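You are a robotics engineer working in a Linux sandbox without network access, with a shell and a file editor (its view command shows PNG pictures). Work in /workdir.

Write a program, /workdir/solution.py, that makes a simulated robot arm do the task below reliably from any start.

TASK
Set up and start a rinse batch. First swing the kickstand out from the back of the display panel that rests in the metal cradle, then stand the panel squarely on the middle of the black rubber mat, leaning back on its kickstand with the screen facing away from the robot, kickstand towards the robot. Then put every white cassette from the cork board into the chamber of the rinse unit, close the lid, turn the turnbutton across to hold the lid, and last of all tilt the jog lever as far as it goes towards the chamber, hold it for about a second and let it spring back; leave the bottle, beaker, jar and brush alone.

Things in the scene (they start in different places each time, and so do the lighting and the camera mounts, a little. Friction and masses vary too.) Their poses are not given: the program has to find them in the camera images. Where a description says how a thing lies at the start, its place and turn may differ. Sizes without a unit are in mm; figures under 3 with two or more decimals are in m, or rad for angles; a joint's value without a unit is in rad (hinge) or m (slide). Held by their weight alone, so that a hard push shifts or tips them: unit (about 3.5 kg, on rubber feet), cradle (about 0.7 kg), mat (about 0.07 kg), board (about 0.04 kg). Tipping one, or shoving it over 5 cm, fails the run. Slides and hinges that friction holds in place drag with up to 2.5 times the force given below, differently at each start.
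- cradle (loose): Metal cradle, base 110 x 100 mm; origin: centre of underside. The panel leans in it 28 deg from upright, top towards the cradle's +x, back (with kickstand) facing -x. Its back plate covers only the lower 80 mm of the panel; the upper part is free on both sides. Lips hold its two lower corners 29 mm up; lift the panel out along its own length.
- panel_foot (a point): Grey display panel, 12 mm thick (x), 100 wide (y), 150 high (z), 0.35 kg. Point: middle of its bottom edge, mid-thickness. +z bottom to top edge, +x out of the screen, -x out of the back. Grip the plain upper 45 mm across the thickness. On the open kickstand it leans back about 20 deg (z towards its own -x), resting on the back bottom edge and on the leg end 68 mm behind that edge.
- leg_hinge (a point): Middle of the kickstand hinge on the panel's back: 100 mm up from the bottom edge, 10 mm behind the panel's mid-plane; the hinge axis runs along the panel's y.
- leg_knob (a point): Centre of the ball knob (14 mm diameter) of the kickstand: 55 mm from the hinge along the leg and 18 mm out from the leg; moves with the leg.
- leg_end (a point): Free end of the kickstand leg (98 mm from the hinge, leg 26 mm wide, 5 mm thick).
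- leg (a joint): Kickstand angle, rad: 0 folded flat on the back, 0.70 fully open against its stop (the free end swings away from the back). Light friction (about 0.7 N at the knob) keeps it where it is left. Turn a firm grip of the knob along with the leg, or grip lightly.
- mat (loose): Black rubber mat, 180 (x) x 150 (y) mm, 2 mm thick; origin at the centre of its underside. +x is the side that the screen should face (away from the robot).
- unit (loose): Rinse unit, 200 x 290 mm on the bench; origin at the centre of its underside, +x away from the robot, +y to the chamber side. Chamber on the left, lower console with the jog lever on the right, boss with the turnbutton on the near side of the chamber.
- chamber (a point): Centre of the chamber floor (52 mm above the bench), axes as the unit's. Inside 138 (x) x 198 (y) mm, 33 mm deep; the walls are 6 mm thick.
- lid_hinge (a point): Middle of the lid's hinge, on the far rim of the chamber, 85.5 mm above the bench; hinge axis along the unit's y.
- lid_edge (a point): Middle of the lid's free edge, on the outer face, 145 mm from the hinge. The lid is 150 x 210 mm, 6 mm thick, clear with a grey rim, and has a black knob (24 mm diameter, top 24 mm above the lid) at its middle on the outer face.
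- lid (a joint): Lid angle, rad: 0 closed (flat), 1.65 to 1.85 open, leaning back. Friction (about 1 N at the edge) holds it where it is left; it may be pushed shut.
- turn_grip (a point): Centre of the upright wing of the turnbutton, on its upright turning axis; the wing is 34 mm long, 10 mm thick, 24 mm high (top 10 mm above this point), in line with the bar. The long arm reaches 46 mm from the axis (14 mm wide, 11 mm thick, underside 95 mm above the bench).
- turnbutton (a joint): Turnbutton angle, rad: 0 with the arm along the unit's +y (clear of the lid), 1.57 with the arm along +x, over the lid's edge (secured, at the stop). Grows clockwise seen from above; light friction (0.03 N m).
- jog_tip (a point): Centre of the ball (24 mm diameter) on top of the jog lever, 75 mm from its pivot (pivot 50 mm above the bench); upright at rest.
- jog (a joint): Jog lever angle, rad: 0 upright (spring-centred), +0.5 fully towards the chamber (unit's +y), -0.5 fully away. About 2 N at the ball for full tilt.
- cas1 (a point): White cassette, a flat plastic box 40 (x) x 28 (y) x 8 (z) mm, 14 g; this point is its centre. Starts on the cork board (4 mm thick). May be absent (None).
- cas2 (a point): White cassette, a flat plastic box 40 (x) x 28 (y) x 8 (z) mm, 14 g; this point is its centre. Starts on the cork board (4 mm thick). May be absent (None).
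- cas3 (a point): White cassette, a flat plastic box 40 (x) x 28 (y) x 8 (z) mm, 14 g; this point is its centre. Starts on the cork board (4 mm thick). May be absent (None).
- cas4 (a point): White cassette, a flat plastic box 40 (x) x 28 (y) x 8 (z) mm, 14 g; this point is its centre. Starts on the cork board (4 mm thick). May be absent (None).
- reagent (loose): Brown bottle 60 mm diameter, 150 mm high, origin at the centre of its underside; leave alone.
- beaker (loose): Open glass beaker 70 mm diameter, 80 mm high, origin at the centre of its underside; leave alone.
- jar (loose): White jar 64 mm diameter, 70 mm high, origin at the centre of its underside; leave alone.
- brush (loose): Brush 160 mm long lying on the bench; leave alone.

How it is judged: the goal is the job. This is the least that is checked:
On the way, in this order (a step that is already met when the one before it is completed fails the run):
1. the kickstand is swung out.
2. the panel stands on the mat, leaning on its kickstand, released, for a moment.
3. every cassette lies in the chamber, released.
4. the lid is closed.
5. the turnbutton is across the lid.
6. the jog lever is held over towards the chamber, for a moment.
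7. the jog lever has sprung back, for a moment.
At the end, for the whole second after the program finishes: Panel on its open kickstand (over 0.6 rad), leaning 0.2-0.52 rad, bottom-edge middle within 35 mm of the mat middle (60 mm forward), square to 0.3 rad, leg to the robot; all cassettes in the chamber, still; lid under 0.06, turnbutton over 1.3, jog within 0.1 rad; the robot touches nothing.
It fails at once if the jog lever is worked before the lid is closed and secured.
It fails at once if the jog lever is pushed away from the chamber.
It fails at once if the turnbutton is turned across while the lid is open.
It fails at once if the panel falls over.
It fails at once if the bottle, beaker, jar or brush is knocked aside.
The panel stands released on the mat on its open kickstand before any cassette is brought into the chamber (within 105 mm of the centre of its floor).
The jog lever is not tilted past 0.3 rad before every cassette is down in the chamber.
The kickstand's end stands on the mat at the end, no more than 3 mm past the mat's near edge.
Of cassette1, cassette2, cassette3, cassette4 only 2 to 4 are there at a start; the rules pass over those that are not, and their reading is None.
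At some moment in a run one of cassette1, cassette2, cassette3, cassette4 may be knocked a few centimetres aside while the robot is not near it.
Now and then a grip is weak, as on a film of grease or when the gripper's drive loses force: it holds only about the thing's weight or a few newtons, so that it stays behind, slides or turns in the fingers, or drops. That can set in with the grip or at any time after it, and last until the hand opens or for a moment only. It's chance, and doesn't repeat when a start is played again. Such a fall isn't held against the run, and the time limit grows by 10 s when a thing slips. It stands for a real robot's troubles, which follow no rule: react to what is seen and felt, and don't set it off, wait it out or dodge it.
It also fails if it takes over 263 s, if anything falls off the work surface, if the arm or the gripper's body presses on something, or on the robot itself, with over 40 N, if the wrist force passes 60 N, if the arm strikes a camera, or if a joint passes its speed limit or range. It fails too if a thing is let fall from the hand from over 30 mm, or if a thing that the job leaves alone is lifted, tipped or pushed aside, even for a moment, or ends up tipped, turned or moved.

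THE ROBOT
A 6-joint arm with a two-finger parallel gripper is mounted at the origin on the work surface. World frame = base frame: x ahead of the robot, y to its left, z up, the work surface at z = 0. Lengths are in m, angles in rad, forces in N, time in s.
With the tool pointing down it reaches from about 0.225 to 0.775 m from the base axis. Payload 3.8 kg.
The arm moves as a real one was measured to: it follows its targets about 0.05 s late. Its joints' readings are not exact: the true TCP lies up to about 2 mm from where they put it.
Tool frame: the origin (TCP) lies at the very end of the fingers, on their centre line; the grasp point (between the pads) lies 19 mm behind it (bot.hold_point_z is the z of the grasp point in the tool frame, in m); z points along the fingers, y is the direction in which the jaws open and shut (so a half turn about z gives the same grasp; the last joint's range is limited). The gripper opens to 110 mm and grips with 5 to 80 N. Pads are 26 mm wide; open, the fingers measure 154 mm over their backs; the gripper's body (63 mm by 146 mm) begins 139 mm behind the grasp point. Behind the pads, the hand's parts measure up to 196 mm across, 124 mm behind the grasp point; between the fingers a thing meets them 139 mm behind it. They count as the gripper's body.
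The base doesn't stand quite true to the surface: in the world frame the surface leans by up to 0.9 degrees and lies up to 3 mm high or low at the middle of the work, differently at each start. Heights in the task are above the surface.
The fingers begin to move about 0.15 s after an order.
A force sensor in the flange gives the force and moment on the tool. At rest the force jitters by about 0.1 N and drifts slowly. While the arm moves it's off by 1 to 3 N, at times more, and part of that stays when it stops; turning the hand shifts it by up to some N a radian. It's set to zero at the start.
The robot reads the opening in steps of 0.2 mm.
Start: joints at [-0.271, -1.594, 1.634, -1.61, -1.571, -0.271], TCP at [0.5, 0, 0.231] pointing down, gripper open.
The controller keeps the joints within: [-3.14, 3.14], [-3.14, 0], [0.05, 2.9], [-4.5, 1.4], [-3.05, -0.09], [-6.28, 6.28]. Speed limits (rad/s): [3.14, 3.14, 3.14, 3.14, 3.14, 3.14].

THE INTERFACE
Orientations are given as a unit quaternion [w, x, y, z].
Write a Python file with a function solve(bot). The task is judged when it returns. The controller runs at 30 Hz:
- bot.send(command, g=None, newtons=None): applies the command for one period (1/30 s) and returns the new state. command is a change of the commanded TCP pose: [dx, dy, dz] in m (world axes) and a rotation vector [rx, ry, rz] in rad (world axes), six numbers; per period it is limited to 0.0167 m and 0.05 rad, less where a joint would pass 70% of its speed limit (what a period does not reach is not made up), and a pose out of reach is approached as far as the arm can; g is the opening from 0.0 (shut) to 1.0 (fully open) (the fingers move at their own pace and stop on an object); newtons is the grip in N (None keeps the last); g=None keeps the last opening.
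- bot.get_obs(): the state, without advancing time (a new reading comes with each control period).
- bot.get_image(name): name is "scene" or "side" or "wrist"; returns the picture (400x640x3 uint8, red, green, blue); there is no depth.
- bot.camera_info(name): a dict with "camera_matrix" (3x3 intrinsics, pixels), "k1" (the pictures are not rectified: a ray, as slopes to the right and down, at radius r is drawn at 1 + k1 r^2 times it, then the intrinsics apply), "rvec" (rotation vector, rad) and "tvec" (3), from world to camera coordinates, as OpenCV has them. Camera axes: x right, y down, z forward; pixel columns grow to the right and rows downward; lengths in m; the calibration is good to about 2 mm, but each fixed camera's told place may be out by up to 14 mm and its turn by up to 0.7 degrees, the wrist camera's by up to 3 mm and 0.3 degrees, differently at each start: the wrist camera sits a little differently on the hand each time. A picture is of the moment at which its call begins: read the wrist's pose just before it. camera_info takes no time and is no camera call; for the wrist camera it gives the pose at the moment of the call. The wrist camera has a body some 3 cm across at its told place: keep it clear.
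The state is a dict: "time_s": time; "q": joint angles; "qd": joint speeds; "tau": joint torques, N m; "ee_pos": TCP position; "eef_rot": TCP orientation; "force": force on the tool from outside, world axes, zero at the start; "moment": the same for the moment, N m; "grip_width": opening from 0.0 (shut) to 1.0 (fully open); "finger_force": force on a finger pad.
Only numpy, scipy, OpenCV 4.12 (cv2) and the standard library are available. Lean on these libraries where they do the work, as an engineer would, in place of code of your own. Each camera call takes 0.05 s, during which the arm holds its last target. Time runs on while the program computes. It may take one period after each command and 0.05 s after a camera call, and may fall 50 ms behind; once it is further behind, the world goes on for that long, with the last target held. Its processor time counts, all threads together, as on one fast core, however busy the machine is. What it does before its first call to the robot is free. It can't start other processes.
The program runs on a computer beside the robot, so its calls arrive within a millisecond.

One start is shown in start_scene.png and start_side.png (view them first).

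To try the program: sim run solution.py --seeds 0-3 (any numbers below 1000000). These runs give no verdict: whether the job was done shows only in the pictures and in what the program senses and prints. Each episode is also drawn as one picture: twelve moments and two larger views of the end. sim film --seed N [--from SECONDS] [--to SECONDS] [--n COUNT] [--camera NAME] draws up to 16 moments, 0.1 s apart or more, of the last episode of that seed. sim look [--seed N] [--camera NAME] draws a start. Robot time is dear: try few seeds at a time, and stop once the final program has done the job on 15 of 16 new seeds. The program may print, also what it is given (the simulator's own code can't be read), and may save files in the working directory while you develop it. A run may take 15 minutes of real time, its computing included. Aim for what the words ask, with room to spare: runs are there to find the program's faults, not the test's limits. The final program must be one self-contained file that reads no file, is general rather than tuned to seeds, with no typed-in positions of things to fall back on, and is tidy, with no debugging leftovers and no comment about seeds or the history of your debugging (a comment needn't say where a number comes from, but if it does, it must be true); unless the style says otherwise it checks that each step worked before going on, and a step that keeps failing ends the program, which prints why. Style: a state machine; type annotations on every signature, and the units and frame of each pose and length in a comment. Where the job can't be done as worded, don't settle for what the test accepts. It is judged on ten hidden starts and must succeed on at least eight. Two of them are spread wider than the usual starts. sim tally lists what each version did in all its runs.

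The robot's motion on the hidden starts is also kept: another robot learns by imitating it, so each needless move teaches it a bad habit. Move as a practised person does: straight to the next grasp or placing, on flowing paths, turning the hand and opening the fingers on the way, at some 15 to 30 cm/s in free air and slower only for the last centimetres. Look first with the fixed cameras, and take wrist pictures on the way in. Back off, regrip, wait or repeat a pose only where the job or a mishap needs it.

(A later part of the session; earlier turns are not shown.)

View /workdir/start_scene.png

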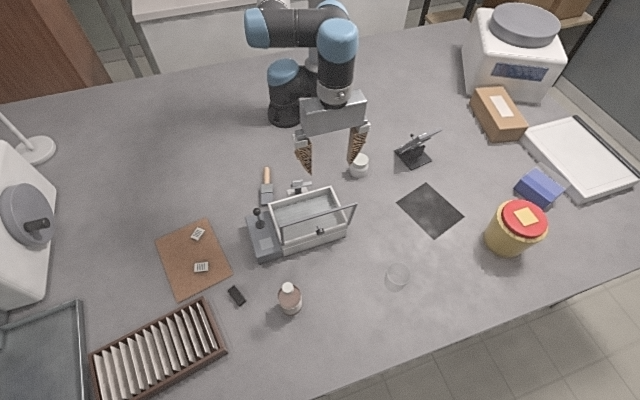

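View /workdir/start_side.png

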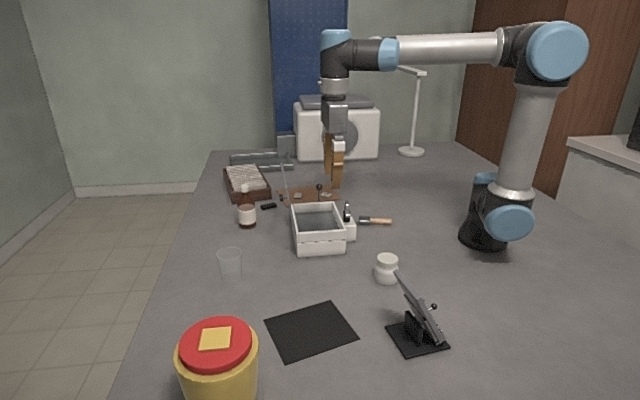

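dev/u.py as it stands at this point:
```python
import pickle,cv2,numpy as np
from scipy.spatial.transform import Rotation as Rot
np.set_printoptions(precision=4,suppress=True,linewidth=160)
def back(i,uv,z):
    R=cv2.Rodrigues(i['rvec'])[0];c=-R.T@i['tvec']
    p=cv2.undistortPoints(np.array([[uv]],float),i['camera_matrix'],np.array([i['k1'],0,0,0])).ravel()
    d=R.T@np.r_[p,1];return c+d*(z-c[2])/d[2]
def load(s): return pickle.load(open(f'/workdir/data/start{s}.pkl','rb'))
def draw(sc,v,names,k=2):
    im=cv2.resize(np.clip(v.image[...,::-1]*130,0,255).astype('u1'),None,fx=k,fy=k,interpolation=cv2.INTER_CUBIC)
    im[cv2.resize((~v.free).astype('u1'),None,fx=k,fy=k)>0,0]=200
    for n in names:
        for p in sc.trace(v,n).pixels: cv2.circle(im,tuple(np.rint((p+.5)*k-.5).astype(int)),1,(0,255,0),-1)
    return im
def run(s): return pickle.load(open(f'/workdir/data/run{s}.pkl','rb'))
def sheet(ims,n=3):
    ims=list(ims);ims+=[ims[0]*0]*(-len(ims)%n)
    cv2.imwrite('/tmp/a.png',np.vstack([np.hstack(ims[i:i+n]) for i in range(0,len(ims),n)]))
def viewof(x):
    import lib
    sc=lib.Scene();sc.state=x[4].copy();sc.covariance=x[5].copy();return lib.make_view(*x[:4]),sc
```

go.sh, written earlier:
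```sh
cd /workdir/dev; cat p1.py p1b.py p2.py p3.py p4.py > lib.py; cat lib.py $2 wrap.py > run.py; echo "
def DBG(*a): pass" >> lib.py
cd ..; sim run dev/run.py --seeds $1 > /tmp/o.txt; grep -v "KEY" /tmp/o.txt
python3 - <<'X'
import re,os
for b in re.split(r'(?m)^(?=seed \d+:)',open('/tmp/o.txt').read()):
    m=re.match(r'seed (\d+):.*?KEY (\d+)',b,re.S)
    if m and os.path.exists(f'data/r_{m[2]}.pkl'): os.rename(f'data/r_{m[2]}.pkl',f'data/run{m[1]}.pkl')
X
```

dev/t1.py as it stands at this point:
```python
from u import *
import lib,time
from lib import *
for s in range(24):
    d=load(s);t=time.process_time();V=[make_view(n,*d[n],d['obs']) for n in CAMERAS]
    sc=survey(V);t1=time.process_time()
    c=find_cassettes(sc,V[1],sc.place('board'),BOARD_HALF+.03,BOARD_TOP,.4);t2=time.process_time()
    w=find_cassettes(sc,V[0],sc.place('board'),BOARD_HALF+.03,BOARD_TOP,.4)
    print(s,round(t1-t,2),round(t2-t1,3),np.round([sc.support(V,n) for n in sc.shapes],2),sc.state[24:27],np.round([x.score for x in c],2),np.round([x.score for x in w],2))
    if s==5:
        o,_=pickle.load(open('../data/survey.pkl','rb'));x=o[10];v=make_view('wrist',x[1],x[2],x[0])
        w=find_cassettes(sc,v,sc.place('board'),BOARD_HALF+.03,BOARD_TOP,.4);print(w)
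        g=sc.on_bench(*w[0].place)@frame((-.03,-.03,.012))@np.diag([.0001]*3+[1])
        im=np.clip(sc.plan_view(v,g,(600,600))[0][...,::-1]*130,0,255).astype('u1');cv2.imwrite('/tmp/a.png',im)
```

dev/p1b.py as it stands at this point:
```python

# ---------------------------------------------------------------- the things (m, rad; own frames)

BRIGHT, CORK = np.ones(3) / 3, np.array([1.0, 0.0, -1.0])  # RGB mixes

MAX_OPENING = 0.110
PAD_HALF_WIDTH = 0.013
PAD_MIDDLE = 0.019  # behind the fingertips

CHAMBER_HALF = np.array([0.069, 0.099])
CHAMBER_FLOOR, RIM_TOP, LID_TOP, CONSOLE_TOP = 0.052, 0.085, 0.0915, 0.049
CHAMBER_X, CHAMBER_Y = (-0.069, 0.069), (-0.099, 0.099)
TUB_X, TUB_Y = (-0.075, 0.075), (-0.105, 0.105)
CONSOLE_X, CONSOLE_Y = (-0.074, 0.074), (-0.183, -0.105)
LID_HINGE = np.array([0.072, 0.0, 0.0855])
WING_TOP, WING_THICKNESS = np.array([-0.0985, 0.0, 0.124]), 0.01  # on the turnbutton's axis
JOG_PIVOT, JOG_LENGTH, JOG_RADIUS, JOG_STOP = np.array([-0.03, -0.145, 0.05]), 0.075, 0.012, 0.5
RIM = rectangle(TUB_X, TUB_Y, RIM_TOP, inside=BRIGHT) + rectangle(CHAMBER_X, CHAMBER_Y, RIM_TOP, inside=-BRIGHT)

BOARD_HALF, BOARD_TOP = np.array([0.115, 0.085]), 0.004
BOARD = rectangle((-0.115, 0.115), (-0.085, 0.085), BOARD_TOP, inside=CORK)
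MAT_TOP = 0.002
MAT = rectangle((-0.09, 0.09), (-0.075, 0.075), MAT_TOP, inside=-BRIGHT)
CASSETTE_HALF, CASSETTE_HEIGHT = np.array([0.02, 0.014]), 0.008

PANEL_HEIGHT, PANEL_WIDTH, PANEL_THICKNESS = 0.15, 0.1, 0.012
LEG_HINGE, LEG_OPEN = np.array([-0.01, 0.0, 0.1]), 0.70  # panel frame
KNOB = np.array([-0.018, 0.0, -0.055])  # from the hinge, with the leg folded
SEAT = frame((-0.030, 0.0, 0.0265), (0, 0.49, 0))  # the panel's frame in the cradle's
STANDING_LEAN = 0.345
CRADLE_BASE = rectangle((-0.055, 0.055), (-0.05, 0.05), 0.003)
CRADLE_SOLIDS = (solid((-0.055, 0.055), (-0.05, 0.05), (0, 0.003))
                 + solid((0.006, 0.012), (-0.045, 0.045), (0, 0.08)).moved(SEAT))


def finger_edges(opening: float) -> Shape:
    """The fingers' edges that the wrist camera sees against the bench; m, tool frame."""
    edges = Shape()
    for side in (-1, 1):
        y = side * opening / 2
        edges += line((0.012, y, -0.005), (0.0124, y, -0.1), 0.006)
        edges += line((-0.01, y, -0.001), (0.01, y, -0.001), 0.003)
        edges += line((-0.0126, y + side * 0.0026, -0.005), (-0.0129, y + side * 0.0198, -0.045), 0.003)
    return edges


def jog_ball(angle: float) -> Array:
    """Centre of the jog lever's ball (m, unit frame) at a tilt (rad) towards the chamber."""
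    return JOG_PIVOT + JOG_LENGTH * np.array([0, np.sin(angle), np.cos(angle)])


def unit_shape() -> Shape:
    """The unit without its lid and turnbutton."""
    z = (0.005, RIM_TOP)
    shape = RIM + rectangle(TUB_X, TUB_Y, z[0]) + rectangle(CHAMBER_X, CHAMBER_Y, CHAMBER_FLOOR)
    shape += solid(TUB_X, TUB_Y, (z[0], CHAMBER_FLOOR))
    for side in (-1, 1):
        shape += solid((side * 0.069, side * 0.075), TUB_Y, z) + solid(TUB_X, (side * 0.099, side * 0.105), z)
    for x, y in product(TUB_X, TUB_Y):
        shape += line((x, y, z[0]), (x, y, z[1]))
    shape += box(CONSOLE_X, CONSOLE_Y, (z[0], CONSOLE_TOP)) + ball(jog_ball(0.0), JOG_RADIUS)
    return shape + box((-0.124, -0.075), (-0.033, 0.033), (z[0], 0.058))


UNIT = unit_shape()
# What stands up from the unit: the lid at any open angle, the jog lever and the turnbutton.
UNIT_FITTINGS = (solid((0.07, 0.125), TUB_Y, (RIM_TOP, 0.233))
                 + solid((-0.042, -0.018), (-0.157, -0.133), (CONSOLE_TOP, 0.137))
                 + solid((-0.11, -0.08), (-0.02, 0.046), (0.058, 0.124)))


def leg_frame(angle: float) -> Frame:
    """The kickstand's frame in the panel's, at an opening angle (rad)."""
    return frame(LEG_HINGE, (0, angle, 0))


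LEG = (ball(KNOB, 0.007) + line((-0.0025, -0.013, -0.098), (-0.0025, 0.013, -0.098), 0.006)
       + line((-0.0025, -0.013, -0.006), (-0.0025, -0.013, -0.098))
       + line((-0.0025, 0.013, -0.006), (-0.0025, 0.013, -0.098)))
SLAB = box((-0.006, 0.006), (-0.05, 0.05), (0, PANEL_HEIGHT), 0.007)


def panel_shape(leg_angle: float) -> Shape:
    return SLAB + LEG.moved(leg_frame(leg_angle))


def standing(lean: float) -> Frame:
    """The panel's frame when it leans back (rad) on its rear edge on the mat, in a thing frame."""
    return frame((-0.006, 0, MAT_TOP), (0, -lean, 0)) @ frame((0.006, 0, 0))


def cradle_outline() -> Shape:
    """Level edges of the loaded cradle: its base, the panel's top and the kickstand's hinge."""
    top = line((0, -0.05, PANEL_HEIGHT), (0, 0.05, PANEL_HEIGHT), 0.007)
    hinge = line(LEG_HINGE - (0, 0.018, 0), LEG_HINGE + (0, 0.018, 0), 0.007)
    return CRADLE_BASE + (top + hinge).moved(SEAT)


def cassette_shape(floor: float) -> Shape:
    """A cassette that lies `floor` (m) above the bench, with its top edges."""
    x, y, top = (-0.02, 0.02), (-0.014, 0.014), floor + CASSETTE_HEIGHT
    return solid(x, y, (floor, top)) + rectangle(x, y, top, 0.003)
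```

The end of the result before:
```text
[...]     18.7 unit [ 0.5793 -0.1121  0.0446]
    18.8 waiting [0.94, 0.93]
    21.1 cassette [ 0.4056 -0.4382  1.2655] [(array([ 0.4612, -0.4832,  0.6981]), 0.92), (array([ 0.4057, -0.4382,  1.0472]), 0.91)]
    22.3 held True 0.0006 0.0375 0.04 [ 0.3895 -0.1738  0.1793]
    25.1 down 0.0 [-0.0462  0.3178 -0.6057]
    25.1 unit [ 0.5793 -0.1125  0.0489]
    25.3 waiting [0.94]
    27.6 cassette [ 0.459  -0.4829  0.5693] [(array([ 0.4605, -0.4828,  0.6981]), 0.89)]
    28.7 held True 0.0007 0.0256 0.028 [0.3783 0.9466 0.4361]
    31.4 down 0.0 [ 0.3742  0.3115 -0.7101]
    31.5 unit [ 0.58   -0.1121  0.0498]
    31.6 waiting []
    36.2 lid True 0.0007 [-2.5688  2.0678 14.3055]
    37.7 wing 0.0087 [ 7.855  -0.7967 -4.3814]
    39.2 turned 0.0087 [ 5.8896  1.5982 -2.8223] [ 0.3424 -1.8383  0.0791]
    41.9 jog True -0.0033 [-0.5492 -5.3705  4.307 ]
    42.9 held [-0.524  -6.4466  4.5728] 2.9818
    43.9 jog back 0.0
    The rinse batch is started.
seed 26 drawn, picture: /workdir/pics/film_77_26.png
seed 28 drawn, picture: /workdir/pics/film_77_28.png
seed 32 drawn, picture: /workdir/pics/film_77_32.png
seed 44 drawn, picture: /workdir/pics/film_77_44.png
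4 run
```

```bash
cd /workdir/dev; cat > t11.py <<'E'
from u import *
o=[]
for s in (44,28,32,26):
    I=run(s)['img'];o.append(np.vstack([I[-3][2][...,::-1],I[-1][2][...,::-1]]))
top=cv2.resize(np.hstack(o),(1920,600),interpolation=cv2.INTER_AREA)
L=run(26);O=[x[2] for x in L['obs']];t=np.array([x['time_s'] for x in O]);p=np.array([x['ee_pos'] for x in O]);v=np.linalg.norm(np.diff(p,axis=0),axis=1)/np.diff(t)
im=np.full((400,1920,3),255,'u1')
for k in (.1,.2,.3): cv2.line(im,(0,int(390-k*1000)),(1920,int(390-k*1000)),(210,210,210))
cv2.polylines(im,[np.c_[t[1:]*43,390-v*1000].astype('i4')],False,(0,0,0));cv2.polylines(im,[np.c_[t*43,390-p[:,2]*1000].astype('i4')],False,(255,100,0))
for tt,e in L['ev']:
    if e.isupper(): cv2.putText(im,e[:9],(int(tt*43),20),0,.4,(0,0,255))
cv2.imwrite('/tmp/a.png',np.vstack([top,im]))
E
python3 t11.py
```

View /tmp/a.png

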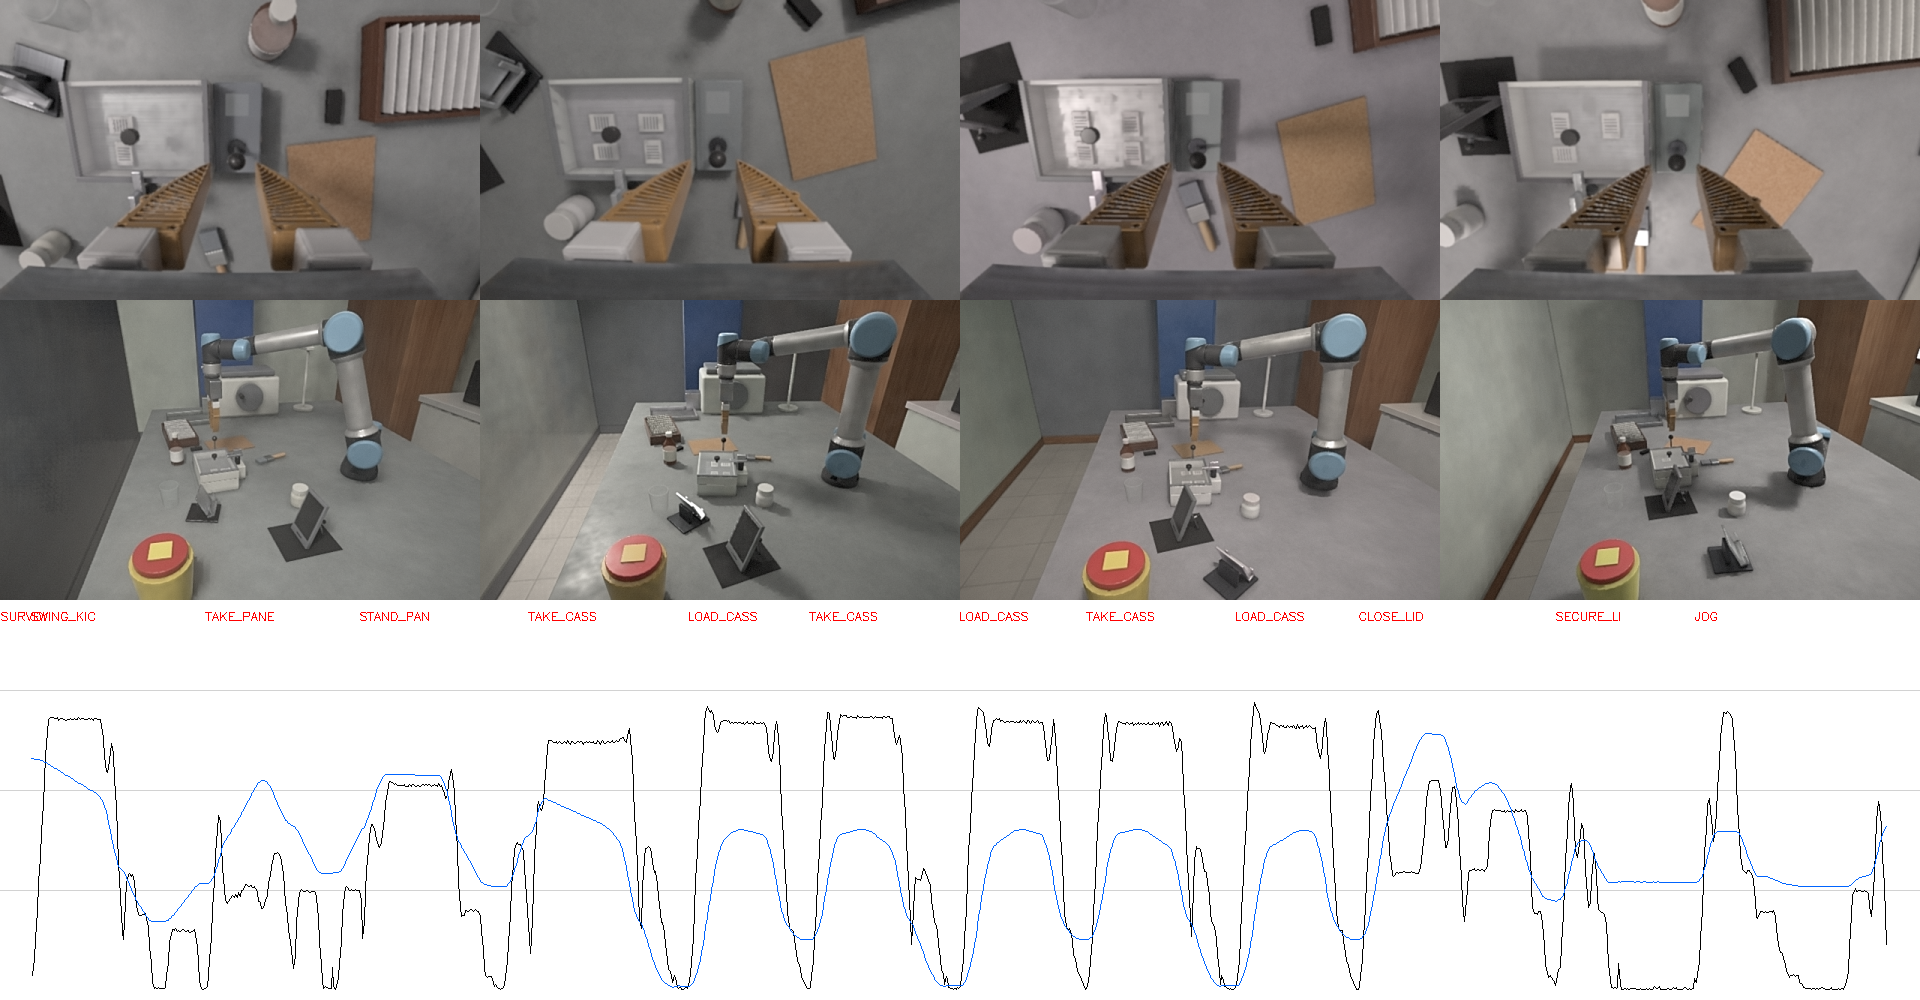

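```bash
cd /workdir/dev; sed -i 's/-0.0985, 0.0, 0.124/-0.0978, 0.0, 0.124/' p1b.py; cat > inj3.py <<'E'

_step=Arm.step;_st={'n':0,'left':0,'done':False,'off':True}
def _inj(s,pose):
    if s.opening==0 and s.grip==60: _st['n']+=1
    if _st['n']==20 and not _st['done']: _st['done']=True;_st['left']=2;DBG('INJECT')
    o=s.opening
    if _st['left']>0: _st['left']-=1;s.opening=s.width()+.006
    _step(s,pose);s.opening=o
Arm.step=_inj
_stand=Job.stand;_fp=Job.find_panel
Job.stand=lambda s:(frame((-.02,.025,0))@_stand(s)@frame(rotvec=(0,0,0))) if _st['off'] else _stand(s)
def _f(s): _st['off']=False;return _fp(s)
Job.find_panel=_f
def _end(s): return State.DONE
Job.take_cassette=_end
E
cd ..; sh dev/go.sh 20 inj3.py | cut -c1-240
```

```text
seed 20: ran (21.41 s, 1.43 s of it while the program computed)
  peaks (forces smoothed over 0.04 s; joint_speed as a share of its limit): {'wrist_N': 7.69, 'joint_speed': 0.44}
  printed:
    0.0 SURVEY
    0.6 leg 0.02
    0.6 total 2 [0.96, 0.95, 0.88] [ 0.5814  0.0333  0.0009  0.5046 -0.3037  0.1517  0.6491  0.2746  0.0523  0.4662  0.321   0.1157]
    0.6 SWING_KICKSTAND
    4.1 swung True 0.0104 [-0.4469  0.181  -1.6721]
    4.3 TAKE_PANEL
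    4.3 grip 0.012 0 0.2297
    6.3 panel [0.4673 0.323  0.1307]
    7.3 panel width 0.0098 [ 1.7043 -2.913   4.7467]
    7.6 INJECT
    TAKE_PANEL: the panel was not held firmly
    8.1 TAKE_PANEL
    8.1 grip 0.012 0 0.072
    8.4 panel [0.4655 0.3282 0.1248]
    9.4 panel width 0.0098 [ 4.8573 -1.9955 -0.7916]
    10.0 STAND_PANEL
    12.5 set down True False 0.0 [ 1.6917 -3.0065  6.0541]
    STAND_PANEL: the panel does not stand where it was put
    13.3 FIND_PANEL
    15.0 find panel [0.14, 0.17, 0.17, 0.17, 0.17, 0.18, 0.18, 0.2, 0.2, 0.2, 0.2, 0.21, 0.21, 0.21, 0.22, 0.24, 0.24, 0.25, 0.26, 0.27, 0.34, 0.49, 0.5, 0.51, 0.53, 0.6] [0.6512 0.3    0.0472] False
    15.0 TAKE_PANEL
    15.0 grip 0.012 0 0.0767
    15.7 panel [0.6507 0.2989 0.0282]
    16.7 panel width 0.0098 [ 4.7618 -2.593   2.024 ]
    17.3 STAND_PANEL
    19.2 set down True False -0.0004 [ 0.5024 -2.6791  7.5304]
    20.0 stands [0.6605853510421893, 0.6156923043382879] [ 0.0199 -0.0001] -0.0089
    20.0 waiting [0.97, 0.95]
    20.0 TAKE_CASSETTE
    The rinse batch is started.
seed 20 drawn, picture: /workdir/pics/film_78_20.png
1 run
```

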